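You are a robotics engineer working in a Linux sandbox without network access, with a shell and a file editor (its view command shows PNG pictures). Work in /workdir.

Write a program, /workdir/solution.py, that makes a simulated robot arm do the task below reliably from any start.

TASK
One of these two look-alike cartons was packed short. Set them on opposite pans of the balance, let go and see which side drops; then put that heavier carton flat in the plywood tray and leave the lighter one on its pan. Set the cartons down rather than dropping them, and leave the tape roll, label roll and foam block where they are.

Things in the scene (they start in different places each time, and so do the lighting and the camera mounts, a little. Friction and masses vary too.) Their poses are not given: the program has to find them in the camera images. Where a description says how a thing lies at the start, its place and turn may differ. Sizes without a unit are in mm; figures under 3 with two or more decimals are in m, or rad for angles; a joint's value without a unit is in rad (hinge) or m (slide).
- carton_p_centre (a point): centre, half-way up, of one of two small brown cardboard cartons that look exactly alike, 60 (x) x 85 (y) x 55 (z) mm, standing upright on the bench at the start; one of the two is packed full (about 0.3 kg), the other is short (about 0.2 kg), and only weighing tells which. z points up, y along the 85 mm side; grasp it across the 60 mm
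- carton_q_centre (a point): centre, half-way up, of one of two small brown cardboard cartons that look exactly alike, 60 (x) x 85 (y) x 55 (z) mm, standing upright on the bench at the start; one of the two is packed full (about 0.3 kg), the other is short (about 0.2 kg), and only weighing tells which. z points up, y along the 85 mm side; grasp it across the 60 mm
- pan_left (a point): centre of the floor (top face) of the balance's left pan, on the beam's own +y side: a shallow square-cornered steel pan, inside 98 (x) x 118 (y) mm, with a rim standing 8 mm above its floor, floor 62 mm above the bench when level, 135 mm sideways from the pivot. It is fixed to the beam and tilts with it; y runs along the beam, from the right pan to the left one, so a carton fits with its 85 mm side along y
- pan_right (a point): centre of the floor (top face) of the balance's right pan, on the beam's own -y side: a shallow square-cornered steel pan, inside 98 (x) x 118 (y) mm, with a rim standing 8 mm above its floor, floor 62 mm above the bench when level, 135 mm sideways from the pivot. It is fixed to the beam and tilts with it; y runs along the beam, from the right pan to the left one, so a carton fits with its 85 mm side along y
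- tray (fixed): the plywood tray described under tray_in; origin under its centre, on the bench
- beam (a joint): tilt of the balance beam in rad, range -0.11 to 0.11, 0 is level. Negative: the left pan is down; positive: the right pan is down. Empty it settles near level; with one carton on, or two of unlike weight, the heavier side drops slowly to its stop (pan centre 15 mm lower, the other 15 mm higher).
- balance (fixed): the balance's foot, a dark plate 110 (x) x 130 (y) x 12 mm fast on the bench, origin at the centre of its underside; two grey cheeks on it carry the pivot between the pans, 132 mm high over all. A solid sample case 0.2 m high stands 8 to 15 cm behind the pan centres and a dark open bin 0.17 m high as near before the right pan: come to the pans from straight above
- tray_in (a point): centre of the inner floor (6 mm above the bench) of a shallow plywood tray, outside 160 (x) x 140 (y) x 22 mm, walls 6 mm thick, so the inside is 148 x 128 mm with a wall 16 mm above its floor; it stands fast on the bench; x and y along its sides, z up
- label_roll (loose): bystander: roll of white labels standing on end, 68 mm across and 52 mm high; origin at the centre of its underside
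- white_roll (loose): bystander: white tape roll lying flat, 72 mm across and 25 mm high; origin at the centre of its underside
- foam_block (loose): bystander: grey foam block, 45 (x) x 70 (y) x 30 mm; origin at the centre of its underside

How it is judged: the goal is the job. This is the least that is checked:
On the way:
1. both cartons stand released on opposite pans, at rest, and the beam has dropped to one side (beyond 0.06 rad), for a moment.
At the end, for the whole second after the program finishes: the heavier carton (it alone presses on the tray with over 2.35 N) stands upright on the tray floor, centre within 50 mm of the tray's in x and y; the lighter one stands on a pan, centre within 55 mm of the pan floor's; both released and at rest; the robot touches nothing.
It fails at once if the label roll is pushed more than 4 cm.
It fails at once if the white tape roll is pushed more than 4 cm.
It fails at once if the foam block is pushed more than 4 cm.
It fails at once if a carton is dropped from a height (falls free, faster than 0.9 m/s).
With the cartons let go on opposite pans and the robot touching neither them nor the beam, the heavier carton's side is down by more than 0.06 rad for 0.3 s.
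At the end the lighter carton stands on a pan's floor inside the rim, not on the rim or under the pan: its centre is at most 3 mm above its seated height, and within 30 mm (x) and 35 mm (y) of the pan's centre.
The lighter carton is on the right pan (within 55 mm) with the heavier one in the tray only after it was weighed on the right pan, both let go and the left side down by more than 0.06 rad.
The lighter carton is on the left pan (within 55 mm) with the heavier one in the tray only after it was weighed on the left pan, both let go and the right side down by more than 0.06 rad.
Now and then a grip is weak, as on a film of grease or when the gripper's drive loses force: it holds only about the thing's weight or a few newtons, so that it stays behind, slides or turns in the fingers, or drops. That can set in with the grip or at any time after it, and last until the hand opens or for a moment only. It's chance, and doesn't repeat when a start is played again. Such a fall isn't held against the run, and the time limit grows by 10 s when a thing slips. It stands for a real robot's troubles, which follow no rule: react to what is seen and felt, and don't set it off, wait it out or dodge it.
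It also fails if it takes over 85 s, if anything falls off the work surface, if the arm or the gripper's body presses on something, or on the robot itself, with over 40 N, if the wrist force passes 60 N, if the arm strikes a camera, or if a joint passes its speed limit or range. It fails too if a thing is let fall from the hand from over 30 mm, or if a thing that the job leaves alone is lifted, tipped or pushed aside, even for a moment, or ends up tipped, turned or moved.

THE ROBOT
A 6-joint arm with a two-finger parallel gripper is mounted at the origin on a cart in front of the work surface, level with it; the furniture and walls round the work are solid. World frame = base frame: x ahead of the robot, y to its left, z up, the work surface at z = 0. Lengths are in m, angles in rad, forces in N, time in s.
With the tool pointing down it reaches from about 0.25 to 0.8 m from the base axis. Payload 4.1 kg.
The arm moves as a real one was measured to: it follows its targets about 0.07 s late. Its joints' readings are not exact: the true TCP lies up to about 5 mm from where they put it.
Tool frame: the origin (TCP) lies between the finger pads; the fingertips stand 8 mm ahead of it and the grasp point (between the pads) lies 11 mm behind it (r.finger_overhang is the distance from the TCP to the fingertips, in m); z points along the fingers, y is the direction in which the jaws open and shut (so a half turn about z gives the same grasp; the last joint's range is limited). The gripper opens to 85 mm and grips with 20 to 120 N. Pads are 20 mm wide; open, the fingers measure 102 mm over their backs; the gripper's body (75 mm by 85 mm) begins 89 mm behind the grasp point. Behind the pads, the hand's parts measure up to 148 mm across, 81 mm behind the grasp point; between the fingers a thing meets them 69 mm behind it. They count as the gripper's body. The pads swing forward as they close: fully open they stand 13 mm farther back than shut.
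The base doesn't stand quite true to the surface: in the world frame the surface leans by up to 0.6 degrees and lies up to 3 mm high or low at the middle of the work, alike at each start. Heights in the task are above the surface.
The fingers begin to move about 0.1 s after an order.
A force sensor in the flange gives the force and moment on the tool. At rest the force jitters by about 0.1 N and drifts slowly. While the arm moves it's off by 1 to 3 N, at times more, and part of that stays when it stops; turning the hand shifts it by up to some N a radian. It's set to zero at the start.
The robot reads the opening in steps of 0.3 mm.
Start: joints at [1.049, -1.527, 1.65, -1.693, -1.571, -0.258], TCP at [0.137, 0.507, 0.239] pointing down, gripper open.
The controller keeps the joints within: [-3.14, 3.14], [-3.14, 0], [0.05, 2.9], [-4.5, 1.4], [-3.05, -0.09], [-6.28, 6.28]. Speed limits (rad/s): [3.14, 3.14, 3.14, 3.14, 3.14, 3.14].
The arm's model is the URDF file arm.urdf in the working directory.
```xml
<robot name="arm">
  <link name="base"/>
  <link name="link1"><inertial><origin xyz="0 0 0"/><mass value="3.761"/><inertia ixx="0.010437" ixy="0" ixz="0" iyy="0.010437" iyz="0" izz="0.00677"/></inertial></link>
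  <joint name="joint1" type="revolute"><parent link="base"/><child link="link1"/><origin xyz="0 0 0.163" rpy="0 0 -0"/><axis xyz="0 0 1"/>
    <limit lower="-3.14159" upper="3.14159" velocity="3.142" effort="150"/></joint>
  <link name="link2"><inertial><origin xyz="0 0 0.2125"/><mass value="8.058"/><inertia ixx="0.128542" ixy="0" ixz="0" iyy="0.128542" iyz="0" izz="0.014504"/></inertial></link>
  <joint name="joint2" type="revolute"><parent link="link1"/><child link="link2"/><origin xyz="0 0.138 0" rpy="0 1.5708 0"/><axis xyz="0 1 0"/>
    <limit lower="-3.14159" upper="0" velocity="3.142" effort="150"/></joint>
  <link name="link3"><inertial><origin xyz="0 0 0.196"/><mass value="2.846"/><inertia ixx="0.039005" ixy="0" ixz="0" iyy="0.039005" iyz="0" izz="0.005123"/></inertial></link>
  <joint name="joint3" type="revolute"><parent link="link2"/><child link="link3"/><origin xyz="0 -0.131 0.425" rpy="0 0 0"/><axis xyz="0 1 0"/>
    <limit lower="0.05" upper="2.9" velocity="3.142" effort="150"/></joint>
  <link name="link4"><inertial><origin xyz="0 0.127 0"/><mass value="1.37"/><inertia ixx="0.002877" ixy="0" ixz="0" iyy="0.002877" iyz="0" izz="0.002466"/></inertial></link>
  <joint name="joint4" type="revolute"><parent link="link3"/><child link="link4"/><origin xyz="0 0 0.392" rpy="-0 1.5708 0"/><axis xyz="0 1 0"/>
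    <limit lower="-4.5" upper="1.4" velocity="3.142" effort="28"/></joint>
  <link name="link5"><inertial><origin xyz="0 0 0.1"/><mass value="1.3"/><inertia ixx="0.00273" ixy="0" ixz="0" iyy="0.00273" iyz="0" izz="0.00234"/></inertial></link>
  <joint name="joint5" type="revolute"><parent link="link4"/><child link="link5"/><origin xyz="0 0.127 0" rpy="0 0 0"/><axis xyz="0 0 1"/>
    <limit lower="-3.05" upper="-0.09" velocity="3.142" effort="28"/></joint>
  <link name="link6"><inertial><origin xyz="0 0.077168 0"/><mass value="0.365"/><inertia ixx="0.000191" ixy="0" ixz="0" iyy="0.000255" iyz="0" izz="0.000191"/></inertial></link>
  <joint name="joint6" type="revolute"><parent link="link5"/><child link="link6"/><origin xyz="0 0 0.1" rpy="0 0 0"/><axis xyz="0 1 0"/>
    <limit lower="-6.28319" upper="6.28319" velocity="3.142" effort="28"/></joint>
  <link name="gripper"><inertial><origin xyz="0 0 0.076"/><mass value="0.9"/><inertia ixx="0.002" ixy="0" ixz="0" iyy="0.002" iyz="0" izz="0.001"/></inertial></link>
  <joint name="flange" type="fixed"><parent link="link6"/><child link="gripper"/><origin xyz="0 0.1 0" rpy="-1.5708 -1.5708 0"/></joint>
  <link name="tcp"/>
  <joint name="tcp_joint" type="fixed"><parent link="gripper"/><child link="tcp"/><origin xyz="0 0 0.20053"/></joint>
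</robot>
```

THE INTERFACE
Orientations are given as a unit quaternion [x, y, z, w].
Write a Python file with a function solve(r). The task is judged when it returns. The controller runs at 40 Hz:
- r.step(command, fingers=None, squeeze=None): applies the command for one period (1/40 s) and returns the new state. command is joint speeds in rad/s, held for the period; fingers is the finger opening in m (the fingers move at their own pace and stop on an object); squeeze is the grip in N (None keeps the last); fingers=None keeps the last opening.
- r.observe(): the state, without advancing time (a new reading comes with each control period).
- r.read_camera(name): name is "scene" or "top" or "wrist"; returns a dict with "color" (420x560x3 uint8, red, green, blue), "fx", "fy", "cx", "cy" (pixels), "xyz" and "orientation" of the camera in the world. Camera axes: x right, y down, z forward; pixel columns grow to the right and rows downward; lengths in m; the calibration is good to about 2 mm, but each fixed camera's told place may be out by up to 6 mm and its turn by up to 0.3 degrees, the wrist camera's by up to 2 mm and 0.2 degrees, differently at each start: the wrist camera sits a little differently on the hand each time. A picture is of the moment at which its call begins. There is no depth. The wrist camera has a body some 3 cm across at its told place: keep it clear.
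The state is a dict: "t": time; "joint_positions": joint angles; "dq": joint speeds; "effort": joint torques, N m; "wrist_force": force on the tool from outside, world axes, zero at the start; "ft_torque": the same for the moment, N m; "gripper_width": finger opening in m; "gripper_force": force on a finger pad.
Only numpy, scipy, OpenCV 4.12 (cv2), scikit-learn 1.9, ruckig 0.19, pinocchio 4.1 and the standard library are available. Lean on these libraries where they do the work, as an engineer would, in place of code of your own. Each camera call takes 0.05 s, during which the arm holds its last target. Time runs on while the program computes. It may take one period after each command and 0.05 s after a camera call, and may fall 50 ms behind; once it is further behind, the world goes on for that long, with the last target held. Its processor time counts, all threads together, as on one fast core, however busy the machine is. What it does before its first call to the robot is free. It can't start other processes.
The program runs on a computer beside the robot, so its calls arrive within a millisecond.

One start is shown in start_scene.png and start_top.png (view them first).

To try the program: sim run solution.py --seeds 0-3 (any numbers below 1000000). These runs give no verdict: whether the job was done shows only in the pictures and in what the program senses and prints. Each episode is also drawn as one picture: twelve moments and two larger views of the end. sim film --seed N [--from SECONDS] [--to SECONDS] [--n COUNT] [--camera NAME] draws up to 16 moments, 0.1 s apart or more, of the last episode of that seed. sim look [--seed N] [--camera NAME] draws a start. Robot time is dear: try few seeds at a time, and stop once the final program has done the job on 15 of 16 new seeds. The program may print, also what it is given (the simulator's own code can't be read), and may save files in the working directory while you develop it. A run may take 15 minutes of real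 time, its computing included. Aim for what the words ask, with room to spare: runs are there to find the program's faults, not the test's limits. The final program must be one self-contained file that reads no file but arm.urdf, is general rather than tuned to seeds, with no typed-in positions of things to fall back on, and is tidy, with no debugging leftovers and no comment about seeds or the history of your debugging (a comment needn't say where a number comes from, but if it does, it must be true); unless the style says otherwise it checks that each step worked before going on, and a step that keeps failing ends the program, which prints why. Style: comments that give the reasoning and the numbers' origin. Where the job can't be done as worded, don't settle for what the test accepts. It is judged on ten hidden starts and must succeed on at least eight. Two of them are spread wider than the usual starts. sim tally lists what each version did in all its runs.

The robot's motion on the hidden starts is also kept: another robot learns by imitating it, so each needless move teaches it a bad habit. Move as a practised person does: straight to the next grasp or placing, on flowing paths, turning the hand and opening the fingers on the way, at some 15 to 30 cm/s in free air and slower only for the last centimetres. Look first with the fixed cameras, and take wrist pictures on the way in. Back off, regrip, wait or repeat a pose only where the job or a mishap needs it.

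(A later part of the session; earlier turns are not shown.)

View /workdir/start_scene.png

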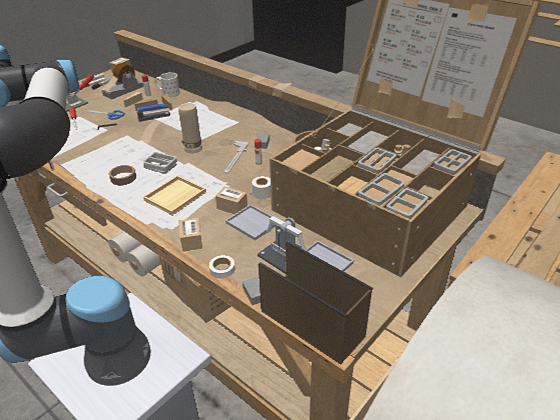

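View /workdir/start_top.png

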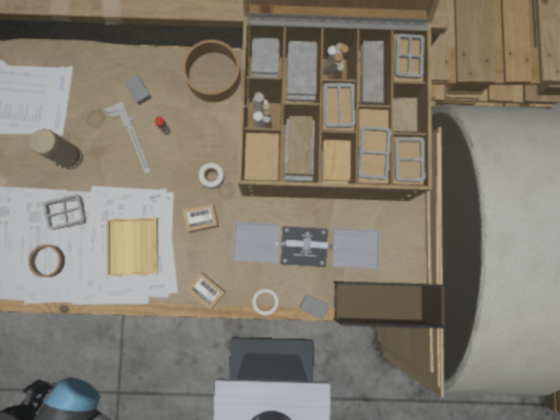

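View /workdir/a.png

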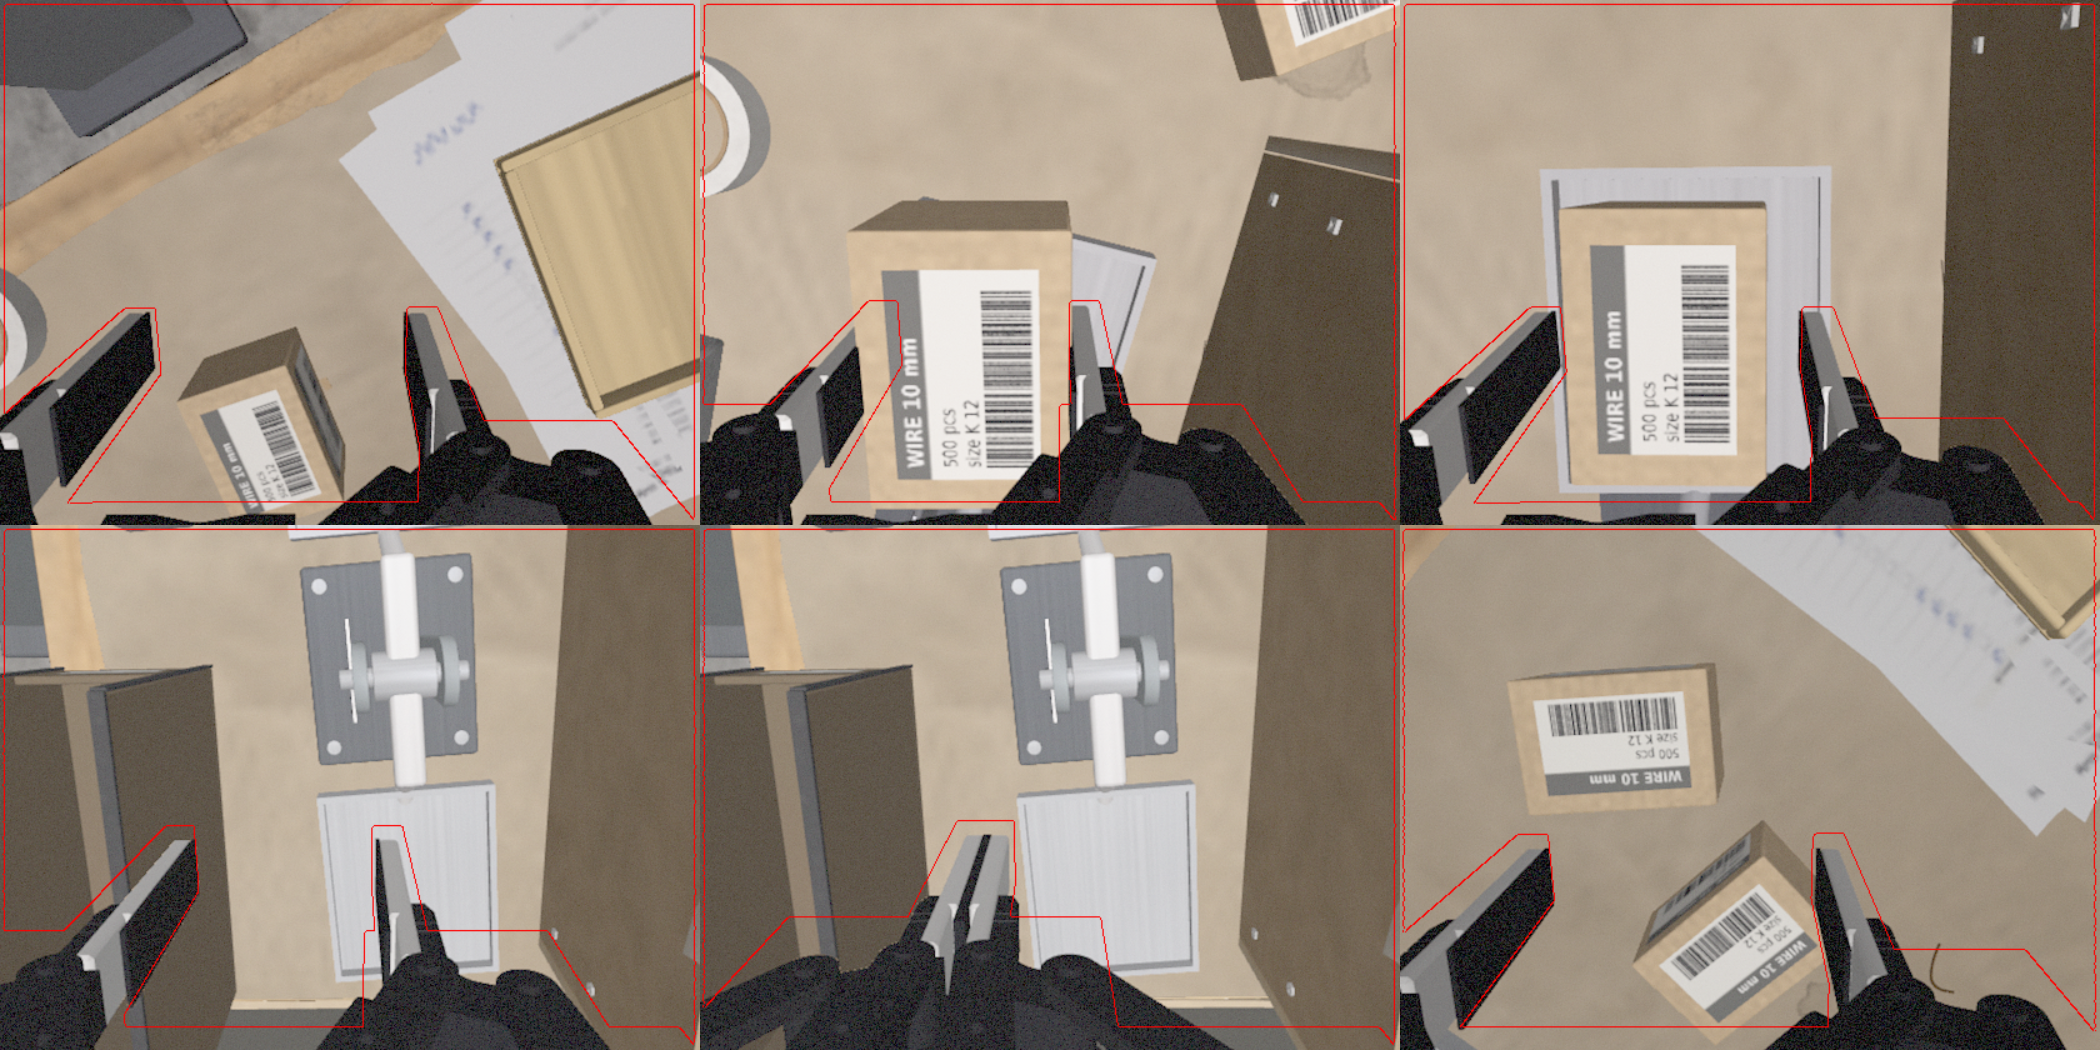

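```bash
cd /workdir; cat > an.py <<'E'
from util import *
from solution import *
l2,p2=pickle.load(open('data/ex1.pkl','rb'))
ims=[]
for i in (4,5):
  c=p2[i][1]; v=View(c)
  for x,y,a in ((0.484,0.191,5.572),(0.594,0.159,-0.047)):
    T,f=v.refine(CARTON_EDGES,frame((x,y,.025),a*EZ),.006,.006); 
    Y,Z=np.meshgrid(np.arange(.05,-.05,-.0002),np.arange(.035,-.035,-.0002))
    uv=np.float32(proj(c,apply(T,np.stack([Y*0-.03,Y,Z],-1)))); im=cv2.remap(c['color'],uv,None,cv2.INTER_CUBIC); im=(255*(im/255)**0.6).astype(np.uint8)
    for hy,hz in ((.0425,.0275),(.0322,.0195)): cv2.rectangle(im,(int(250-hy*5e3),int(175-hz*5e3)),(int(250+hy*5e3),int(175+hz*5e3)),(255,0,0))
    ims.append(im); print(f.share,f.count)
save('a.png',np.vstack([np.hstack(ims[:2]),np.hstack(ims[2:])]))
E
python3 an.py
```

View /workdir/a.png

```text
0.8695652173913043 80
0.0 0
0.826530612244898 81
1.0 98
```

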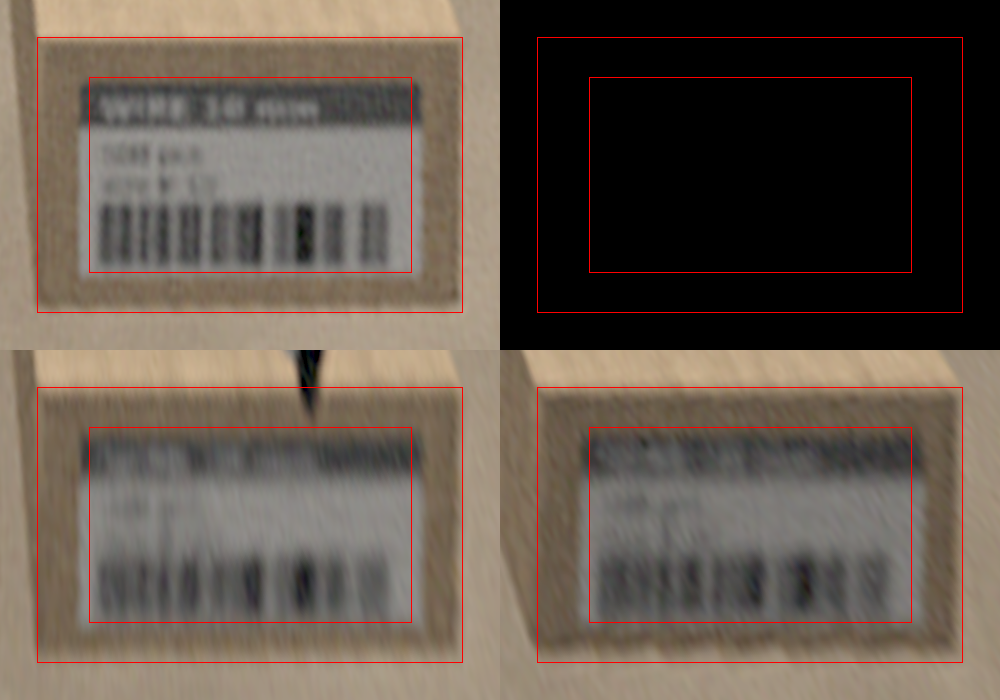

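```bash
cd /workdir; python3 - <<'E'
from ed import Ed
e=Ed()
e.rep("LEFT, RIGHT = 1, -1  # the pans, as the sign of their y on the beam","""LEFT, RIGHT = 1, -1  # the pans, as the sign of their y on the beam
IN_TRAY, ON_BENCH = "in the tray", "on the bench"  # the other places a carton is set down""")
e.rep("LABEL = (0.0213, 0.0322)","""LABEL = (0.0213, 0.0322)  # on the top, its dark header toward +x
SIDE_LABEL = (0.020, 0.034)  # on the -x side, its header toward the top; the other faces are plain""")
e.rep("SQUEEZE = 45.0  # 15 times the full carton's weight","SQUEEZE = 40.0  # over 10 times the full carton's weight")
e.cut("    finger = [(x, jaw + 0.0045","    body = [",'''    finger = [(x, jaw + 0.0045, tip - back, 0.005) for x in (0, 0.006) for back in np.arange(0.004, 0.05, 0.009)]
    finger += [(0.004, jaw + 0.007, tip - 0.056, 0.009), (0.003, jaw + 0.011, tip - 0.068, 0.012),
               (0.002, jaw + 0.018, -0.084, 0.013), (0.002, 0.060, -0.096, 0.014)]
''')
e.cut("CARTON_EDGES = joined(","PAN_EDGES =",'''TOP_LABEL_EDGES = outline(CARTON[2] * EZ, LABEL[0] * EX, LABEL[1] * EY, GREY_INSIDE)
SIDE_LABEL_EDGES = outline(-CARTON[0] * EX - 0.0013 * EZ, SIDE_LABEL[0] * EZ, SIDE_LABEL[1] * EY, GREY_INSIDE)
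''')
e.rep("# How things look from above:",'''
@functools.cache
def face_edges(axis, sign):
    normal, u, v = np.roll(np.diag(CARTON), -axis, 0)
    edges = joined(outline(sign * normal, u, sign * v, CARDBOARD_INSIDE), TOP_LABEL_EDGES)
    return edges if (axis, sign) == (2, 1) else joined(edges, SIDE_LABEL_EDGES)


def up_face(pose):
    """The (axis, sign) of the carton's uppermost face; (2, 1) when it is upright."""
    axis = int(np.abs(pose[2, :3]).argmax())
    return axis, int(np.sign(pose[2, axis]))


def carton_edges(pose):
    """The outline of the uppermost face, which is the best lit, and the labels that tell its attitude."""
    return face_edges(*up_face(pose))


# How things look from above:''')
e.rep("BALANCE_LOOK =",'''PLAIN_SIDE_LOOK = Look(BENCH, (0.052, 0.052), ((patch(0.029, CARTON[1]), CARDBOARD),))
PLAIN_END_LOOK = Look(BENCH, (0.042, 0.042), ((patch(0.029, 0.029), CARDBOARD),))
BALANCE_LOOK =''')
e.rep('Fit = namedtuple("Fit", "step share count")','Fit = namedtuple("Fit", "step good seen")')
e.rep("return Fit(step, 0.0, 0)","return Fit(step, 0, 0)")
e.rep("return Fit(step, good.mean(), good.sum())","return Fit(step, int(good.sum()), len(good))")
e.rep("Returns the step, and the share and number of visible edge points that ended within a pixel.","Returns the step, the number of edge points that ended within a pixel, and the number in view.")
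e.rep("return fit.share >= share and fit.count >= count","return fit.good >= max(share * fit.seen, count)")
e.rep("                use = ((self.eye - edges.point) * edges.facing).sum(1) > 0\n","                use = ((self.eye - edges.point) * edges.facing).sum(1) > 0\n")
e.rep("top.refine(CARTON_EDGES, shifted(guess, -CARTON[2] * EZ), 0.006, turn=0.13, boxes=pans)","top.refine(face_edges(2, 1), shifted(guess, -CARTON[2] * EZ), 0.006, turn=0.13, boxes=pans)")

# bench
e.rep("    def find_walls(self, top):",'''    def find_fallen(self, view, spot, other):
        """The pose of a carton that lies near a spot, any way up and perhaps leaning; None if not seen."""
        region = (spot[:2] - 0.14, spot[:2] + 0.14)
        hiding = [*balance_boxes(self.balance, self.tilt), *self.fixtures[:2]]
        attitudes = [frame(turn=turn) for turn in Rotation.create_group("O").as_rotvec()]
        # Each look, with the attitudes that show it: its x is the short way, or points to the label's header.
        labelled = [np.eye(4), frame(turn=np.pi / 2 * EY)]
        plain = [a for a in attitudes if up_face(a) in ((0, 1), (2, -1)) and abs(a[1, 1]) > 0.5]
        on_end = [a for a in attitudes if up_face(a)[0] == 1]

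        def attempt(face, attitude, slack):
            guess = face @ frame(-CARTON[up_face(attitude)[0]] * EZ) @ attitude
            pose, fit = view.refine(carton_edges(attitude), guess, slack, 0.015, lean=0.2, turn=0.13, boxes=hiding)
            possible = pose[2, 3] > self.shift[2] + 0.018 and (
                other is None or np.linalg.norm(pose[:3, 3] - self.box(other).pose[:3, 3]) > 0.045)
            face = pose @ np.linalg.inv(attitude) @ frame(CARTON[up_face(attitude)[0]] * EZ)
            return (2 * fit.good - fit.seen if possible else -np.inf), pose, face

        best = (20, None)  # the least score that counts as a carton
        for look, yaws, ways in ((CARTON_LOOK, turns(15), labelled), (PLAIN_SIDE_LOOK, turns(15, 0, 180), plain),
                                 (PLAIN_END_LOOK, turns(15, 0, 90), on_end)):
            for z in (0.065, 0.125):  # about the top of a carton on the bench, and on a pan
                for guess, _ in view.find(look, region, z, 0.004, yaws, 3):
                    sight = (view.eye - guess[:3, 3]) / (view.eye[2] - z)
                    starts = [shifted(guess, rise * sight) for rise in (-0.01, 0.02, 0.05)]
                    starts += [guess @ frame(turn=lean * axis) for lean in (-0.45, 0.45) for axis in (EX, EY)]
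                    score, _, face = max((attempt(start, ways[0], 0.006) for start in starts), key=first)
                    if score > 0:
                        best = max(best, *(attempt(face, way, 0.003)[:2] for way in ways), key=first)
            if best[0] > 75:  # more than the plain faces could score
                break
        print("DBG fallen", best[0])
        return best[1]

    def find_walls(self, top):''')
e.rep("def turns(step","first = operator.itemgetter(0)\n\n\ndef turns(step")
e.rep("import itertools\n","import itertools\nimport operator\n")
e.rep("(cells, cells, 1, 3, 1),\n","(cells, cells, 1, 3, 2 * int(swing / 0.03) + 1),\n")
e.cut("    def seated(self","# -------------------------------------------------------------------------------------------- planning",'''    def other(self, carton):
        return self.cartons[self.cartons[0] is carton]

    def pan_floor(self, side, tilt=None):
        return beam_frame(self.balance, self.tilt if tilt is None else tilt) @ frame((0, side * PAN_ARM, PAN_FLOOR))

    def floor(self, place):
        """The middle of the surface that a carton is to be set on."""
        if place == IN_TRAY:
            return self.tray @ frame(TRAY_FLOOR * EZ)
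        if place == ON_BENCH:  # the roomiest spot on the way from the left pan to the tray
            spots = np.linspace(self.pan_floor(LEFT, 0.0)[:3, 3], self.tray[:3, 3], 16) * (1, 1, 0) + self.shift[2] * EZ
            spots = [frame(spot + aside * EX) for spot in spots for aside in (0, -0.05, 0.05)]
            things = [*pan_boxes(self.balance, 0.0), Box(self.tray, TRAY), *self.fixtures, *self.standing]
            return spots[gaps(spots, np.array([[0, 0, 0.03, 0]]), things).min(1).argmax()]
        return self.pan_floor(place)

    def in_tray(self, carton):
        return seated(self.box(carton).pose, self.floor(IN_TRAY), TRAY[:2] - 0.006)

    def record(self, carton, pose):
        """Note where a carton is. One that is inside a pan, at whatever tilt, is put exactly on its floor."""
        carton.pose, carton.side, carton.vague = pose, 0, False
        for side in (LEFT, RIGHT):
            tilt = np.clip(side * (into(self.balance, pose[:3, 3])[2] - PAN_FLOOR - CARTON[2]) / PAN_ARM,
                           -BEAM_STOP, BEAM_STOP)
            if self.other(carton).side != side and seated(pose, self.pan_floor(side, tilt), PAN_INSIDE):
                local = np.linalg.inv(beam_frame(self.balance, tilt)) @ pose
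                yaw = np.arctan2(local[1, 0], local[0, 0])
                carton.pose, carton.side = frame((*local[:2, 3], PAN_FLOOR + CARTON[2]), yaw * EZ), side
                self.tilt = tilt

    def settle(self):
        """With fewer than two cartons on it, the beam's tilt follows from where they are."""
        if not all(carton.side for carton in self.cartons):
            self.tilt = -BEAM_STOP * sum(carton.side for carton in self.cartons)


def seated(pose, floor, inside):
    """Whether a carton stands upright on a floor, within the walls round it."""
    local = np.linalg.inv(floor) @ pose
    extent = np.abs(local[:2, 3]) + np.abs(local[:2, :2]) @ CARTON[:2]
    return local[2, 2] > np.cos(0.15) and abs(local[2, 3] - CARTON[2]) < 0.01 and np.all(extent < inside + 0.001)


''')
e.rep("    def floor(self, place):","    def floor(self, place, carton=None):")
e.rep("*self.fixtures, *self.standing]","*self.fixtures,\n                      self.box(self.other(carton))]")

e.cut('Grasp = namedtuple(','def crowding(','''# `pose` is the tool's. `stand` is the attitude that the carton is to be set down in.
Grasp = namedtuple("Grasp", "cost pose opening stand")


def grasp_table():
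    """Grasps in the frame of a carton as it is to stand, best first.

    The best is upright and central with the fingertips 20 mm off the carton's bottom, which leaves
    35 mm of pad bearing and clears the tray's 16 mm wall. The others are for a carton beside or
    under a pan, or tipped over: shallower, nearer one end, or with the hand slanting in over it.
    """
    table = []
    for slant, along, rise, opening, flip, end in itertools.product(
            (0, 15, 30, 45, 55, 65), (0, 0.012, 0.022, 0.031, -0.012), (0, 0.007, 0.014), OPENINGS, (0, np.pi), (0, np.pi)):
        if slant or along > 0 or along == end == 0:
            pad = frame(turn=end * EZ) @ frame((0, along, 0.0045 + rise), -np.radians(slant) * EX)
            tool = pad @ frame(turn=np.pi * EX) @ frame((0, 0, 0.012 - fingertip(0.06)), (np.pi / 2 + flip) * EZ)
            cost = slant / 25 + abs(along) / 0.015 + rise / 0.01 + (opening != OPENINGS[0]) / 2
            table.append(Grasp(cost, tool, opening, None))
    return sorted(table, key=first)


GRASPS = grasp_table()


def stands(pose):
    """Attitudes that one move can bring a carton to, turning it up to a quarter about the jaws' axis.

    From upright or on end that is upright. On its side or upside down it must first be stood on end.
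    """
    axis, sign = up_face(pose)
    if axis == 1 or (axis, sign) == (2, 1):
        return [np.eye(4)]
    jaws_along_x = frame(turn=np.pi / 2 * EY) if axis == 0 else np.eye(4)
    return [frame(turn=quarter * EX) @ jaws_along_x for quarter in (np.pi / 2, -np.pi / 2)]


def half_sizes(stand):
    return np.abs(stand[:3, :3]) @ CARTON


''')
e.cut("    best = None\n    for grasp in GRASPS","def is_clear",'''    best = None
    for grasp, stand in itertools.product(GRASPS, stands(pose)):
        if grasp.cost >= limit:
            break
        tool = pose @ stand.T @ grasp.pose
        stance = to_stance(tool)
        slant = np.linalg.norm(stance[4:])
        if slant > np.radians(70) or abs(grasp.pose[1, 3]) > half_sizes(stand)[1] - 0.01:
            continue
        # The hand has to turn to the grasp, and then to +y for the pans.
        cost = grasp.cost + 2 * slant ** 2 + (abs(stance[3] - arm.path[-1, 3]) + abs(stance[3] - np.pi / 2)) / 2
        if cost < limit:
            line = [tool @ frame(-back * EZ) for back in (0, 0.02, 0.05)]
            cost += crowding(gaps(line, hand_balls(grasp.opening), obstacles).min())
        if cost < limit and arm.reaches(stance):
            best, limit = Grasp(cost, tool, grasp.opening, stand), cost
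    return best


''')
e.rep('''        need = np.minimum(need, np.minimum(gap[end], TIGHT) - 0.002 + 0.4 * away[:, None])
''','''        need = np.minimum(need, np.minimum(gap[end], TIGHT) - 0.002 + 0.4 * away[:, None])
        if end == 0:  # straight up from the start is not in question: the hand came down that way
            need[(away < 0.002) & (np.diff(path[:, 2], prepend=path[0, 2]) > 0)] = -np.inf
''')

e.cut("class Job:","def solve(r)",'''class Job:
    def __init__(self, robot):
        self.arm = Arm(robot)
        self.bench = Bench(self.arm.shoot("top"))
        self.registered = False
        self.carton = None  # the one being dealt with
        self.hold = None  # its pose in the tool frame, while it is held
        self.heavy = None

    def say(self, text):
        print(f"{self.arm.state['t']:5.1f} s  {text}")

    def run(self):
        mishaps = 0
        while True:
            try:
                if self.advance():
                    return self.say("done")
            except Mishap as mishap:
                self.say(f"mishap: {mishap}")
                mishaps += 1
                if mishaps > TRIES:
                    raise Failure(f"too many mishaps, the last being that {mishap}") from None
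                self.recover()

    def advance(self):
        """Do the next step that the state of the bench calls for. True when there is none left."""
        bench = self.bench
        loose = [carton for carton in bench.cartons if not carton.side]
        if self.heavy and bench.in_tray(self.heavy):
            self.withdraw()
            self.confirm(bench.other(self.heavy))
            return True
        if self.heavy:
            self.move(self.heavy, IN_TRAY)
        elif loose:
            self.move(*self.next_load(loose))
        else:
            self.weigh()
        return False

    def next_load(self, loose):
        """Left pan first makes the shortest trip; right pan first lifts the left one off a carton."""
        bench = self.bench
        if len(loose) == 1:
            return loose[0], -bench.other(loose[0]).side

        def effort(carton, tilt):
            pans = pan_boxes(bench.balance, tilt)
            if carton.vague or gaps(carton.pose, carton_balls(np.eye(4)), pans).min() < 0.002:
                return 20.0
            grasp = choose_grasp(self.arm, carton.pose, bench.obstacles(carton, tilt), limit=4.0)
            return grasp.cost if grasp else 6.0

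        def cost(option):
            carton, side = option
            return (effort(carton, bench.tilt) + effort(bench.other(carton), -side * BEAM_STOP) + (side == RIGHT)
                    + np.linalg.norm(carton.pose[:2, 3] - self.arm.path[0, :2]))

        return min(((carton, side) for carton in loose if not carton.vague for side in (LEFT, RIGHT)), key=cost)

    def move(self, carton, place):
        self.carton = carton
        stand = self.pick(carton)
        self.set_down(carton, place if up_face(stand) == (2, 1) else ON_BENCH, stand)

    # ---- moving

    def balls(self):
        if self.arm.holding:
            return np.r_[hand_balls(2 * CARTON[0]), carton_balls(self.hold)]
        return hand_balls(self.arm.fingers or OPENINGS[0])

    def go(self, goal, approach, obstacles):
        """Queue a route from the end of the present path, starting as that path dies away."""
        arm = self.arm
        start, balls = arm.path[-1], self.balls()
        among_things = gaps(to_poses(start), balls, obstacles).min() < MARGIN
        route = plan_route(start, to_stance(goal), approach, 0.055 * among_things, balls, obstacles)
        arm.path = overlaid(arm.path, route - start, max(0, len(arm.path) - 6))

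    def steer(self, goal):
        """Fold a small correction into the path under way; False if it is too large for that."""
        delta = to_stance(goal) - self.arm.path[-1]
        if length(delta) > 0.025:
            return False
        self.arm.add(delta)
        return True

    def withdraw(self):
        """Straight up, until the fingertips are above a carton that they were round."""
        if np.linalg.norm(self.arm.path[-1, :3] - self.bench.box(self.carton).pose[:3, 3]) < 0.05:
            self.arm.add(np.r_[0.06 * EZ, 0, 0, 0])
            self.arm.run()

    def view_from_above(self, spot, height, without=None):
        """Take a wrist picture with a spot near its middle: the camera looks back under the hand."""
        offset = (0.02, 0.065 - 0.15 * (height + 0.18 - spot[2]))
        goal = to_poses([*(spot[:2] - offset), height, np.pi / 2, 0, 0])[0]
        self.go(goal, np.zeros(3), self.bench.obstacles(without))
        self.arm.run()
        return self.arm.look()

    def close_hand(self, across):
        arm = self.arm
        arm.fingers = 0.04
        for _ in range(30):
            before = arm.width
            arm.tick()
            if arm.width < across + 0.004 and before - arm.width < 0.0005:
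                break
        if abs(arm.width - across) > 0.005:
            raise Mishap(f"the fingers closed to {1000 * arm.width:.0f} mm, not on the carton's sides")
        arm.holding = True

    def open_hand(self, opening):
        arm = self.arm
        arm.fingers, arm.holding = opening, False
        for _ in range(60):
            arm.tick()
            if arm.width > opening - 0.005:
                return
        raise Failure("the fingers do not open")

    # ---- picking

    def pick(self, carton):
        """Grasp the carton. Returns the attitude that it is to be set down in."""
        arm, bench = self.arm, self.bench
        if carton.vague:
            self.uncover(carton)
        for _ in range(TRIES):
            grasp = choose_grasp(arm, bench.box(carton).pose, bench.obstacles(carton))
            if grasp is None:
                raise Failure("there is no room to grasp the carton")
            self.say(f"DBG grasp {grasp.cost:.2f} {to_stance(grasp.pose).round(3)} {grasp.opening}")
            self.hold = np.linalg.inv(grasp.pose) @ bench.box(carton).pose
            self.go(grasp.pose, 0.09 * grasp.pose[:3, 2], bench.obstacles())
            arm.run(leave=31)
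            arm.fingers = grasp.opening
            self.sight(carton)
            goal = bench.box(carton).pose @ np.linalg.inv(self.hold)
            room = gaps(goal, hand_balls(grasp.opening), bench.obstacles(carton)).min()
            if room > TIGHT / 2 and self.steer(goal):
                break
            arm.brake()
        else:
            raise Mishap("the carton is never where it was last seen")
        arm.run(leave=3)  # the fingers take 0.1 s to start
        carton.pose, carton.side = bench.box(carton).pose, 0
        self.close_hand(2 * half_sizes(grasp.stand)[0])
        self.say("grasped a carton")
        return grasp.stand

    def sight(self, carton):
        """Measure the carton on the way in, with a second picture if the first will not do."""
        arm, bench = self.arm, self.bench
        before = bench.box(carton).pose
        slack = 0.009 if self.registered else 0.018  # the top camera's told pose may be out by some 15 mm
        hiding = [*balance_boxes(bench.balance, bench.tilt), bench.box(bench.other(carton))]
        for _ in range(2):
            pose, fit = arm.look().refine(carton_edges(before), before, slack, 0.01, boxes=hiding)
            self.say(f"DBG sight {fit.step.round(4)} {fit[1:]} {arm.shot_pose[:3,3].round(3)}")
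            if sound(fit):
                if not self.registered:
                    bench.register(pose[:3, 3] - before[:3, 3])
                    self.registered = True
                carton.pose = np.linalg.inv(bench.beam) @ pose if carton.side else pose
                return
        if fit.seen > 40 or not self.registered:  # else too little of it shows from here to say more
            arm.brake()
            raise Mishap("the carton is not where it was expected")

    def uncover(self, carton):
        """With the pan over it raised, look at a hidden carton from near by."""
        bench = self.bench
        views = [self.view_from_above(carton.pose[:3, 3] + 0.02 * EY, 0.17)]
        bench.refine_balance(views[0])
        if bench.first_shot:  # good for as long as the carton has not been touched
            level = [Box(pose, half + 0.003) for pose, half in pan_boxes(bench.balance, 0.0)]
            views.append(View(bench.first_shot, bench.shift, level))
            bench.first_shot = None
        guess = bench.find_tucked(views)
        pose, fit = views[0].refine(carton_edges(guess), guess, 0.003, turn=0.08,
                                    boxes=pan_boxes(bench.balance, bench.tilt))
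        self.say(f"DBG uncover {fit} {guess[:3,3]} {np.arctan2(guess[1,0],guess[0,0])}")
        bench.record(carton, pose if sound(fit, count=10) else guess)

    # ---- placing

    def choose_seat(self, carton, place, stand):
        """The carton's pose on the floor that it is bound for, and how far the fingers may open there."""
        bench, options = self.bench, []
        if place in (LEFT, RIGHT):
            # There are 19 mm to spare each side; 8 may be spent on keeping the hand off the case or the bin.
            spots = [((x, 0.002 * place), yaw) for x in (0, -0.004, 0.004, -0.008, 0.008) for yaw in (0, np.pi)]
        else:
            spots = [((0, 0), yaw) for yaw in turns(90 if place == IN_TRAY else 30)]
        seats = [frame((*xy, half_sizes(stand)[2]), yaw * EZ) @ stand for xy, yaw in spots]
        tools = bench.floor(place, carton) @ np.array(seats) @ np.linalg.inv(self.hold)
        for opening in OPENINGS:
            # The fingers are meant to come near the floor's own surroundings, so mind only the taller things.
            tall = [box for box in bench.obstacles(carton) if place == ON_BENCH or box.pose[2, 3] + box.half[2] > 0.1]
            for seat, tool, gap in zip(seats, tools, gaps(tools, hand_balls(opening), tall).min(1)):
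                turning = np.linalg.norm((to_stance(tool) - self.arm.path[-1])[3:])
                cost = turning + abs(seat[0, 3]) / 0.008 + (opening != OPENINGS[0]) / 2 + max(0, 0.012 - gap) / 0.002
                options.append((cost, seat, opening, tool))
        for cost, seat, opening, tool in sorted(options, key=first):
            if self.arm.reaches(to_stance(tool)):
                self.say(f"DBG seat {cost:.2f} {seat[:3,3]} {opening} {to_stance(tool).round(3)}")
                return seat, opening
        raise Failure("the carton cannot be brought to its place")

    def set_down(self, carton, place, stand):
        """Carry the held carton to a place, lower it until it is borne, let go and check."""
        arm, bench = self.arm, self.bench

        def goal(above):
            return bench.floor(place, carton) @ frame(above * EZ) @ seat @ np.linalg.inv(self.hold)

        pull = way_out(arm.path[-1], self.balls(), bench.obstacles(carton))
        if pull is not None:
            self.say(f"DBG pull {pull}")
            arm.add(pull, 0.15)
        bench.settle()
        seat, opening = self.choose_seat(carton, place, stand)
        self.go(goal(0.005), -0.055 * EZ, bench.obstacles(carton))
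        arm.run(leave=22)
        self.check_hold_and_place(carton, place)
        if len(arm.path) == 1 or not self.steer(goal(0.005)):
            arm.brake()
            seat, opening = self.choose_seat(carton, place, stand)
            self.go(goal(0.005), -0.03 * EZ, bench.obstacles(carton))
        arm.run(leave=7)
        if place in (LEFT, RIGHT):
            # The pan gives, so the hand follows it: to the stop with the first carton, and with the
            # second to level, from where the beam has to show which way it wants to go.
            second = bool(bench.other(carton).side)
            bench.tilt = 0.0 if second else -place * BEAM_STOP
            arm.add(to_stance(goal(-0.002)) - arm.path[-1], 1.6 * CREEP)
            touched = arm.run(touch=10.0 if second else 6.0)
        else:
            arm.add(to_stance(goal(-0.01)) - arm.path[-1], CREEP)
            touched = arm.run(touch=5.0)
        self.say(f"DBG touch {touched} {(arm.pose-goal(0))[:3,3].round(4)}")
        expected = arm.pose @ self.hold
        self.open_hand(opening)
        pose, fit = arm.look().refine(carton_edges(expected), expected, 0.006, 0.013, lean=0.08)
        self.say(f"DBG released {fit.step.round(4)} {fit[1:]} {into(bench.floor(place,carton),pose[:3,3]).round(4)}")
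        bench.record(carton, pose if sound(fit) else expected)
        there = {IN_TRAY: bench.in_tray(carton), ON_BENCH: True}.get(place, carton.side == place)
        if not there or (fit.seen > 40 and not sound(fit)):
            raise Mishap("the carton is not properly in its place")
        bench.settle()
        self.say("set it " + {LEFT: "on the left pan", RIGHT: "on the right pan"}.get(place, place))

    def check_hold_and_place(self, carton, place):
        """One picture on the way down shows if the carton has moved in the fingers, and where it is to go."""
        arm, bench = self.arm, self.bench
        view = arm.look()
        tool = arm.shot_pose

        def slid(step):
            return frame(step[:3], step[3] * EY) @ self.hold

        # A weak grip lets the carton slide down between the pads or swing about their axis.
        for drop, swing in itertools.product((0, 0.018), (0, 0.25, -0.25, 0.5, -0.5, 0.75, -0.75)):
            guess = np.array([0, 0, drop, swing])
            edges = carton_edges(tool @ self.hold)
            fit = view.fit(lambda step: moved(edges, tool @ slid(guess + step)), (0.009, 0.003, 0.01, 0.12), (7, 3, 5, 3))
            if sound(fit):
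                self.hold = slid(guess + fit.step)
                break
            if not guess.any() and fit.seen < 30:  # held on the slant, with its top turned from the camera
                break
            if len(arm.path) > 1:
                arm.brake()
        else:
            raise Mishap("the carton has turned in the fingers")
        self.say(f"DBG hold {fit.step.round(4)} {fit[1:]} {guess}")
        hiding = [Box(tool @ self.hold, CARTON + 0.002), bench.box(bench.other(carton))]
        if place == IN_TRAY:
            pose, fit = view.refine(TRAY_EDGES, bench.tray, 0.009, 0.003, turn=0.03, boxes=hiding)
            self.say(f"DBG tray {fit.step.round(4)} {fit[1:]}")
            if sound(fit, 0.6, 15):
                bench.tray = pose
        elif place != ON_BENCH:
            b=bench.balance
            ok=bench.refine_balance(view, boxes=hiding)
            self.say(f"DBG balance {ok} {(bench.balance-b)[:3,3].round(4)} {bench.tilt:.3f}")

    # ---- weighing

    def weigh(self):
        """Lift the hand clear and read the beam's tilt from the height of the carton under the camera."""
        arm, bench, carton = self.arm, self.bench, self.carton

        def model(step):
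            return moved(face_edges(2, 1), beam_frame(bench.balance, step[0]) @ frame((*step[1:], 0)) @ carton.pose)

        if np.linalg.norm(arm.path[-1, 4:]) > 0.3:
            self.view_from_above(bench.box(carton).pose[:3, 3], 0.17)
        self.withdraw()
        self.confirm(bench.other(carton))
        readings = []
        while len(readings) < 40:
            fit = arm.look().fit(model, (1.2 * BEAM_STOP, 0.003, 0.003), (27, 3, 3))
            self.say(f"DBG weigh {fit.step.round(4)} {fit[1:]}")
            if not sound(fit):
                raise Mishap("the carton on the pan is not to be seen")
            readings.append(fit.step[0])
            # Settled: well over to one side, and still for three readings 0.2 s apart.
            if len(readings) >= 3 and abs(readings[-1]) > 0.08 and np.ptp(readings[-3:]) < 0.012:
                bench.tilt = np.sign(readings[-1]) * BEAM_STOP
                down = LEFT if bench.tilt < 0 else RIGHT
                self.heavy = carton if carton.side == down else bench.other(carton)
                return self.say(f"the {'left' if down == LEFT else 'right'} pan is down ({readings[-1]:+.3f} rad)")
            arm.wait(0.15)
        raise Failure("the beam does not settle on either side")

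    # ---- checking and recovering

    def still_there(self, carton):
        """Whether a fixed camera sees the carton where it should be; the arm may hide it from one."""
        bench = self.bench
        pose = bench.box(carton).pose
        for camera, shift, slack in (("top", bench.shift, 0.009), ("scene", 0.0, 0.024)):
            view = View(self.arm.shoot(camera), shift)
            _, fit = view.refine(carton_edges(pose), pose, slack, boxes=pan_boxes(bench.balance, bench.tilt))
            self.say(f"DBG confirm {camera} {fit.step.round(4)} {fit[1:]}")
            if sound(fit, 0.6, 30):
                return True
        return False

    def confirm(self, carton):
        if not self.still_there(carton):
            self.carton = carton
            raise Mishap("the other carton is not to be seen on its pan")

    def recover(self):
        """Empty the hand, then find the carton again, and the other one if it has been knocked."""
        arm, bench, carton = self.arm, self.bench, self.carton
        other = bench.other(carton)
        if arm.holding and arm.width > 2 * CARTON[2] - 0.005:
            self.put_down_by_feel(carton)
        spot = arm.lost_at if arm.holding else bench.box(carton).pose[:3, 3]
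        self.open_hand(OPENINGS[0])
        self.find_again(carton, spot, other)
        if not (other.vague or self.still_there(other)):
            before = bench.box(other).pose[:3, 3]
            self.find_again(other, before, carton)
            if np.linalg.norm(bench.box(other).pose[:3, 3] - before) > 0.04:
                self.heavy = None  # both have moved, and they look alike
        if self.heavy and not bench.other(self.heavy).side:
            self.heavy = None
        bench.settle()

    def put_down_by_feel(self, carton):
        """For a carton held in an unknown way: lower it onto free bench until it is borne."""
        arm, bench = self.arm, self.bench
        spot = bench.floor(ON_BENCH, carton)[:3, 3]
        self.go(to_poses([*(spot + 0.1 * EZ), np.pi / 2, 0, 0])[0], np.zeros(3), bench.obstacles(carton))
        arm.run()
        arm.add(np.r_[-0.09 * EZ, 0, 0, 0], 1.6 * CREEP)
        arm.run(touch=5.0)
        carton.pose = arm.pose @ self.hold
        self.open_hand(OPENINGS[0])

    def find_again(self, carton, spot, other):
        arm, bench = self.arm, self.bench
        last = bench.box(carton).pose
        # Most often it has simply stayed behind, and is in plain view from where the hand stopped.
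        pose, fit = arm.look().refine(carton_edges(last), last, 0.012, 0.01, lean=0.03, turn=0.2,
                                      boxes=pan_boxes(bench.balance, bench.tilt))
        self.say(f"DBG stayed {fit.step.round(4)} {fit[1:]}")
        if sound(fit, 0.85, 40):
            return bench.record(carton, pose)
        if arm.path[-1, 2] < 0.19:
            arm.add(np.r_[0.06 * EZ, 0, 0, 0])
        carton.side = 0
        bench.settle()
        for aside in (0, -0.13, 0.13):
            middle = np.r_[spot[:2] + (0, aside), 0.06]
            if into(bench.balance, middle)[1] < -PAN_ARM - PAN[1]:
                continue
            view = self.view_from_above(middle, 0.27, carton)
            bench.refine_balance(view, swing=2 * BEAM_STOP, boxes=[bench.box(other)])
            pose = bench.find_fallen(view, middle, other)
            if pose is not None:
                self.say(f"found it again {pose[:3].round(3)}")
                return bench.record(carton, pose)
        raise Failure("the carton is not to be found")


''')
e.rep('''                self.brake()
                raise Mishap("the carton slipped''','''                self.lost_at = self.pose[:3, 3]
                self.brake()
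                raise Mishap("the carton slipped''')
e.rep("        self.holding = False\n        self.forces","        self.holding = False\n        self.lost_at = None\n        self.forces")
e.save()
E
./dev.sh 24-27
```

```text
seed 24: ran (26.39 s, 0.77 s of it while the program computed)
  peaks (forces smoothed over 0.04 s; joint_speed as a share of its limit): {'wrist_N': 13.65, 'joint_speed': 0.55}
  printed:
      0.0 s  DBG grasp 1.54 [ 0.493  0.175  0.022  2.983 -0.     0.   ] 0.082
      2.2 s  DBG sight [ 0.0075 -0.0041 -0.0022  0.     -0.      0.0167] (89, 89) [0.433 0.231 0.134]
      3.1 s  grasped a carton
      3.1 s  DBG seat 1.46 [0.     0.002  0.0275] 0.082 [ 0.558 -0.014  0.082  1.536  0.    -0.   ]
      4.7 s  DBG hold [ 0.0001 -0.0016  0.0012 -0.0152] (78, 86) [0 0 0 0]
      4.7 s  DBG balance True [ 0.0002 -0.0023  0.0014] 0.008
      5.7 s  DBG touch True [ 0.      0.0001 -0.0017]
      6.0 s  DBG released [ 0.0001  0.0003  0.0003 -0.0087 -0.0208  0.0065] (85, 86) [0.0001 0.0026 0.0261]
      6.0 s  set it on the left pan
      6.0 s  DBG grasp 1.71 [ 0.663  0.176  0.02   0.584 -0.144  0.218] 0.082
      7.6 s  DBG sight [-0.001   0.0028 -0.0025 -0.      0.      0.0164] (98, 98) [0.677 0.179 0.191]
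      8.5 s  grasped a carton
      8.5 s  DBG seat 0.99 [ 0.     -0.002   0.0275] 0.082 [ 0.55  -0.295  0.099  1.544 -0.372  0.01 ]
     12.4 s  DBG hold [-0.0014 -0.0014 -0.0012  0.0007] (57, 69) [0 0 0 0]
     12.4 s  DBG balance True [-0.0033 -0.0016 -0.0002] -0.110
     13.4 s  DBG touch False [ 0.     -0.0001 -0.0015]
     13.7 s  DBG released [-0.0002 -0.0009  0.0114 -0.0734 -0.0148 -0.0001] (59, 70) [-0.0001 -0.003   0.0374]
     13.7 s  set it on the right pan
     14.4 s  DBG confirm top [ 0.004   0.0024 -0.     -0.      0.     -0.0132] (98, 98)
     14.4 s  DBG weigh [-0.1054 -0.0002 -0.0005] (98, 98)
     14.6 s  DBG weigh [-1.048e-01 -1.000e-04 -5.000e-04] (97, 98)
     14.8 s  DBG weigh [-1.048e-01 -1.000e-04 -5.000e-04] (97, 98)
     14.8 s  the left pan is down (-0.105 rad)
     14.8 s  DBG grasp 0.04 [ 0.553 -0.021  0.068  1.55  -0.11   0.003] 0.082
     16.2 s  DBG sight [ 0.0023  0.0019 -0.0028 -0.     -0.     -0.0041] (57, 57) [ 0.552 -0.105  0.169]
     17.1 s  grasped a carton
     17.1 s  DBG seat 0.12 [0.     0.     0.0275] 0.082 [ 0.516  0.412  0.026  1.488 -0.     0.   ]
     19.3 s  DBG hold [-0.0002 -0.0016 -0.0004 -0.004 ] (62, 73) [0 0 0 0]
     19.3 s  DBG tray [-0.01    0.0034 -0.0006  0.     -0.      0.0129] (38, 55)
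     19.9 s  DBG touch True [-0.0001 -0.0001 -0.0005]
     20.1 s  DBG released [-0.0003 -0.0007 -0.0001 -0.0164 -0.0162  0.0049] (59, 86) [0.0003 0.0008 0.0269]
     20.1 s  mishap: the carton is not properly in its place
     20.2 s  DBG stayed [-0.0005 -0.0007 -0.0002 -0.0148 -0.0089  0.0034] (62, 86)
    DBG fallen 22
     21.9 s  found it again [[ 0.996 -0.058  0.061  0.556]
     [-0.062 -0.997  0.055  0.399]
     [ 0.058 -0.059 -0.997  0.031]]
     21.9 s  DBG confirm top [ 0.0018  0.0043 -0.     -0.      0.     -0.0082] (97, 98)
     21.9 s  DBG grasp 3.69 [ 0.556  0.398  0.035  1.493 -0.555 -0.017] 0.082
     22.8 s  DBG sight [-0.001  -0.0002  0.0053 -0.     -0.     -0.0052] (25, 58) [0.521 0.427 0.188]
     22.9 s  DBG sight [-0.0011 -0.0002  0.0059 -0.      0.     -0.0094] (23, 58) [0.531 0.433 0.163]
     23.2 s  mishap: the carton is not where it was expected
     23.2 s  DBG stayed [ 0.013   0.0008 -0.0027 -0.0022  0.0013  0.0067] (10, 56)
    DBG fallen 40
     24.6 s  found it again [[-0.998 -0.07  -0.002  0.506]
     [ 0.07  -0.998  0.001  0.415]
     [-0.002  0.001  1.     0.028]]
     24.6 s  DBG confirm top [ 0.0018  0.0043 -0.     -0.      0.     -0.0087] (96, 98)
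     24.6 s  DBG confirm top [ 0.0018  0.0043 -0.     -0.      0.     -0.0088] (98, 98)
     24.6 s  done
    LOG logs/1799217309457999882.pkl
seed 25: ran (20.27 s, 0.3 s of it while the program computed)
  peaks (forces smoothed over 0.04 s; joint_speed as a share of its limit): {'wrist_N': 14.84, 'joint_speed': 0.49}
  printed:
      0.0 s  DBG grasp 0.32 [ 0.524  0.134  0.022  1.756 -0.     0.   ] 0.082
      2.4 s  DBG sight [ 0.0102  0.0032 -0.0023 -0.      0.      0.0043] (69, 69) [0.465 0.191 0.132]
      3.3 s  grasped a carton
      3.3 s  DBG seat 0.23 [0.     0.002  0.0275] 0.082 [ 0.57   0.002  0.082  1.526 -0.     0.   ]
      4.4 s  DBG hold [-0.0012 -0.0012 -0.0001 -0.0107] (63, 69) [0 0 0 0]
      4.4 s  DBG balance True [ 0.0006 -0.0012  0.0002] -0.006
      5.3 s  DBG touch True [0.0001 0.0006 0.0013]
      5.6 s  DBG released [-0.0001  0.001   0.     -0.0126 -0.0201  0.0059] (95, 98) [-0.0001  0.0034  0.029 ]
      5.6 s  set it on the left pan
      5.6 s  DBG grasp 0.85 [ 0.664  0.258  0.02   0.705 -0.     0.   ] 0.082
      7.0 s  DBG sight [-0.0017  0.0037 -0.0006 -0.     -0.      0.0064] (76, 76) [0.636 0.178 0.187]
      7.8 s  grasped a carton
      7.8 s  DBG seat 0.83 [ 0.     -0.002   0.0275] 0.082 [ 0.559 -0.275  0.097  1.532 -0.11   0.004]
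     10.6 s  DBG hold [-0.0006 -0.0012 -0.0013  0.0034] (65, 69) [0 0 0 0]
     10.6 s  DBG balance True [-0.003  -0.0006 -0.0002] -0.110
     11.6 s  DBG touch False [ 0.0001  0.     -0.0014]
     11.9 s  DBG released [ 0.0005 -0.0012  0.0101 -0.0473 -0.0414 -0.0006] (66, 70) [ 0.0007 -0.0032  0.0362]
     11.9 s  set it on the right pan
     12.6 s  DBG confirm top [ 0.0027  0.0023 -0.     -0.      0.     -0.0051] (98, 98)
     12.6 s  DBG weigh [-0.1159 -0.001  -0.0012] (98, 98)
     12.8 s  DBG weigh [-0.1159 -0.001  -0.0012] (98, 98)
     13.0 s  DBG weigh [-0.1158 -0.001  -0.0012] (98, 98)
     13.0 s  the left pan is down (-0.116 rad)
     13.0 s  DBG grasp 0.04 [ 0.567 -0.002  0.067  1.534 -0.11   0.004] 0.082
     14.4 s  DBG sight [ 0.0014  0.0008  0.0001 -0.     -0.      0.0017] (74, 74) [ 0.564 -0.086  0.168]
     15.3 s  grasped a carton
     15.3 s  DBG seat 0.21 [0.     0.     0.0275] 0.082 [ 0.496  0.401  0.026  1.713 -0.    -0.   ]
     17.4 s  DBG hold [-0.0007 -0.0014  0.0002 -0.0127] (63, 71) [0 0 0 0]
     17.4 s  DBG tray [-0.0013 -0.0002 -0.0009 -0.     -0.      0.0146] (25, 47)
     18.0 s  DBG touch True [-0.0002  0.0002 -0.0005]
     18.2 s  DBG released [-0.0001  0.0001  0.0007 -0.0043 -0.0211  0.0015] (69, 86) [-0.0002  0.0003  0.0277]
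     18.2 s  set it in the tray
     18.9 s  DBG confirm top [ 0.001   0.0054 -0.      0.      0.     -0.0089] (97, 98)
     18.9 s  done
    LOG logs/1799217286539040092.pkl
seed 26: ran (22.39 s, 0.29 s of it while the program computed)
  peaks (forces smoothed over 0.04 s; joint_speed as a share of its limit): {'wrist_N': 14.85, 'joint_speed': 0.69}
  printed:
      0.0 s  DBG grasp 0.72 [ 0.432  0.216  0.022  0.723 -0.     0.   ] 0.082
      1.9 s  DBG sight [ 0.007  -0.0051 -0.0029  0.     -0.      0.0068] (75, 85) [0.374 0.273 0.137]
      2.8 s  grasped a carton
      2.8 s  DBG seat 0.83 [0.     0.002  0.0275] 0.082 [ 0.559  0.023  0.081  1.56   0.    -0.   ]
      4.2 s  DBG hold [-0.0016 -0.0005 -0.0004 -0.0019] (67, 71) [0 0 0 0]
      4.2 s  DBG balance True [ 0.005  -0.0048  0.0009] -0.007
      5.1 s  DBG touch True [0.0004 0.0005 0.001 ]
      5.4 s  DBG released [-0.0004  0.0008  0.0001 -0.014  -0.0189  0.0015] (73, 74) [0.     0.0031 0.0287]
      5.4 s  set it on the left pan
      5.4 s  DBG grasp 1.33 [ 0.627  0.219  0.019  0.24  -0.    -0.   ] 0.082
      6.7 s  DBG sight [-0.0011  0.0042  0.0029  0.      0.     -0.0045] (46, 98) [0.606 0.151 0.149]
      6.8 s  DBG sight [-0.0007  0.0036  0.0021 -0.      0.     -0.0111] (59, 98) [0.611 0.169 0.144]
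      7.0 s  mishap: the carton is not where it was expected
      7.0 s  DBG stayed [-0.0016  0.0025  0.0006 -0.0078  0.001   0.0152] (98, 98)
      7.0 s  DBG confirm top [-0.0037  0.0017  0.     -0.     -0.      0.0023] (68, 98)
      7.0 s  DBG grasp 0.66 [ 0.626  0.221  0.02   0.255 -0.008  0.001] 0.082
      7.8 s  DBG sight [-0.0001 -0.     -0.0004  0.     -0.      0.0003] (98, 98) [0.626 0.221 0.11 ]
      8.7 s  grasped a carton
      8.7 s  DBG seat 1.32 [ 0.     -0.002   0.0275] 0.082 [ 0.562 -0.258  0.098  1.571 -0.11  -0.   ]
     12.7 s  DBG hold [ 0.003  -0.0005 -0.0026  0.0676] (52, 71) [0 0 0 0]
     12.7 s  DBG balance True [-0.0017 -0.0007 -0.0028] -0.110
     13.7 s  DBG touch False [-0.     -0.     -0.0017]
     13.9 s  DBG released [ 0.0002 -0.0034 -0.0102  0.0968 -0.011   0.0027] (90, 98) [ 0.0001 -0.0054  0.0157]
     13.9 s  set it on the right pan
     14.6 s  DBG confirm top [-0.0008  0.0034 -0.     -0.     -0.     -0.0168] (98, 98)
     14.6 s  DBG weigh [ 0.0901 -0.0001 -0.0008] (96, 98)
     14.9 s  DBG weigh [ 0.0883 -0.     -0.0007] (93, 98)
     15.1 s  DBG weigh [ 0.0883 -0.     -0.0007] (93, 98)
     15.1 s  the right pan is down (+0.088 rad)
     15.1 s  DBG grasp 0.65 [ 5.610e-01 -2.610e-01  6.400e-02  1.577e+00 -1.520e-01 -1.000e-03] 0.082
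     15.7 s  DBG sight [ 0.0001 -0.0007  0.0039 -0.     -0.     -0.0041] (97, 98) [ 0.561 -0.261  0.153]
     16.6 s  grasped a carton
     16.6 s  DBG seat 0.21 [0.     0.     0.0275] 0.082 [ 0.498  0.401  0.026  1.745 -0.258 -0.045]
     19.5 s  DBG hold [-0.0003 -0.0006  0.0007 -0.0152] (65, 80) [0 0 0 0]
     19.5 s  DBG tray [-0.0007  0.0005  0.0001  0.      0.      0.008 ] (35, 35)
     20.1 s  DBG touch True [-0.0001  0.      0.0007]
     20.3 s  DBG released [-0.0003  0.0004  0.0002 -0.0017 -0.0175  0.0065] (78, 98) [-0.0003  0.0005  0.0285]
     20.3 s  set it in the tray
     21.0 s  DBG confirm top [-0.001   0.0025  0.      0.     -0.     -0.0164] (98, 98)
     21.0 s  done
    LOG logs/1799217298710515923.pkl
seed 27: ran (20.49 s, 0.59 s of it while the program computed)
  peaks (forces smoothed over 0.04 s; joint_speed as a share of its limit): {'wrist_N': 16.94, 'joint_speed': 0.82}
  printed:
      0.0 s  DBG grasp 6.91 [ 0.432  0.149  0.025  2.963 -0.14  -0.773] 0.082
      2.3 s  DBG sight [ 0.0019  0.006  -0.      0.     -0.      0.0174] (92, 95) [0.325 0.227 0.118]
      3.2 s  grasped a carton
      3.2 s  DBG pull [0.02       0.03464102 0.004      0.         0.         0.        ]
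      3.2 s  DBG seat 1.50 [0.     0.002  0.0275] 0.082 [ 0.48   0.089  0.087  1.776 -0.769 -0.16 ]
      5.2 s  DBG hold [-0.001   0.0005  0.0039 -0.0167] (70, 79) [0 0 0 0]
      5.2 s  DBG balance True [ 0.0009 -0.0041 -0.0003] 0.009
      6.4 s  DBG touch False [-0.0001 -0.0001 -0.0018]
      6.6 s  DBG released [-0.      0.0023 -0.0003 -0.0029 -0.0117 -0.0159] (91, 98) [0.0003 0.0044 0.0255]
      6.6 s  set it on the left pan
      6.6 s  DBG grasp 1.05 [ 0.58   0.132  0.022  2.732 -0.    -0.   ] 0.082
      7.9 s  DBG sight [ 0.0004 -0.0026 -0.0029  0.     -0.      0.0171] (89, 89) [0.545 0.116 0.116]
      8.8 s  grasped a carton
      8.8 s  DBG seat 0.97 [ 0.     -0.002   0.0275] 0.082 [ 0.543 -0.209  0.099  1.784 -0.108 -0.023]
     10.6 s  DBG hold [-0.0001  0.0011  0.0007 -0.0147] (75, 81) [0 0 0 0]
     10.6 s  DBG balance True [-0.0005 -0.0037 -0.0026] -0.110
     11.6 s  DBG touch False [-0.0001  0.     -0.0017]
     11.9 s  DBG released [-0.0003  0.0022 -0.0048  0.0492 -0.0095  0.0012] (97, 98) [0.0001 0.0002 0.021 ]
     11.9 s  set it on the right pan
     12.6 s  DBG confirm top [ 0.0012  0.0089  0.     -0.      0.     -0.0082] (98, 98)
     12.6 s  DBG weigh [1.085e-01 1.000e-04 1.000e-04] (98, 98)
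     12.8 s  DBG weigh [1.075e-01 2.000e-04 1.000e-04] (98, 98)
     13.0 s  DBG weigh [1.076e-01 2.000e-04 1.000e-04] (98, 98)
     13.0 s  the right pan is down (+0.108 rad)
     13.0 s  DBG grasp 0.75 [ 0.542 -0.209  0.067  1.785 -0.148 -0.032] 0.082
     13.9 s  DBG sight [ 0.0004  0.0002  0.0003 -0.     -0.     -0.0022] (98, 98) [ 0.541 -0.21   0.175]
     14.8 s  grasped a carton
     14.8 s  DBG seat 0.35 [0.     0.     0.0275] 0.082 [ 0.484  0.404  0.029  1.46  -0.26   0.029]
     17.6 s  DBG hold [-0.0007  0.0011  0.0007 -0.0106] (71, 80) [0 0 0 0]
     17.6 s  DBG tray [-0.001  -0.0018 -0.0045  0.     -0.      0.0082] (35, 35)
     18.2 s  DBG touch True [-0.0001 -0.0002  0.0003]
     18.4 s  DBG released [ 0.      0.0003  0.0004  0.0005 -0.0157  0.0041] (86, 98) [ 0.0001 -0.0002  0.0282]
     18.4 s  set it in the tray
     19.1 s  DBG confirm top [ 0.0011  0.0076 -0.     -0.      0.     -0.0066] (98, 98)
     19.1 s  done
    LOG logs/1799217294122822160.pkl
seed 24 drawn, picture: /workdir/pics/film_67_24.png
seed 25 drawn, picture: /workdir/pics/film_67_25.png
seed 26 drawn, picture: /workdir/pics/film_67_26.png
seed 27 drawn, picture: /workdir/pics/film_67_27.png
4 run
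```

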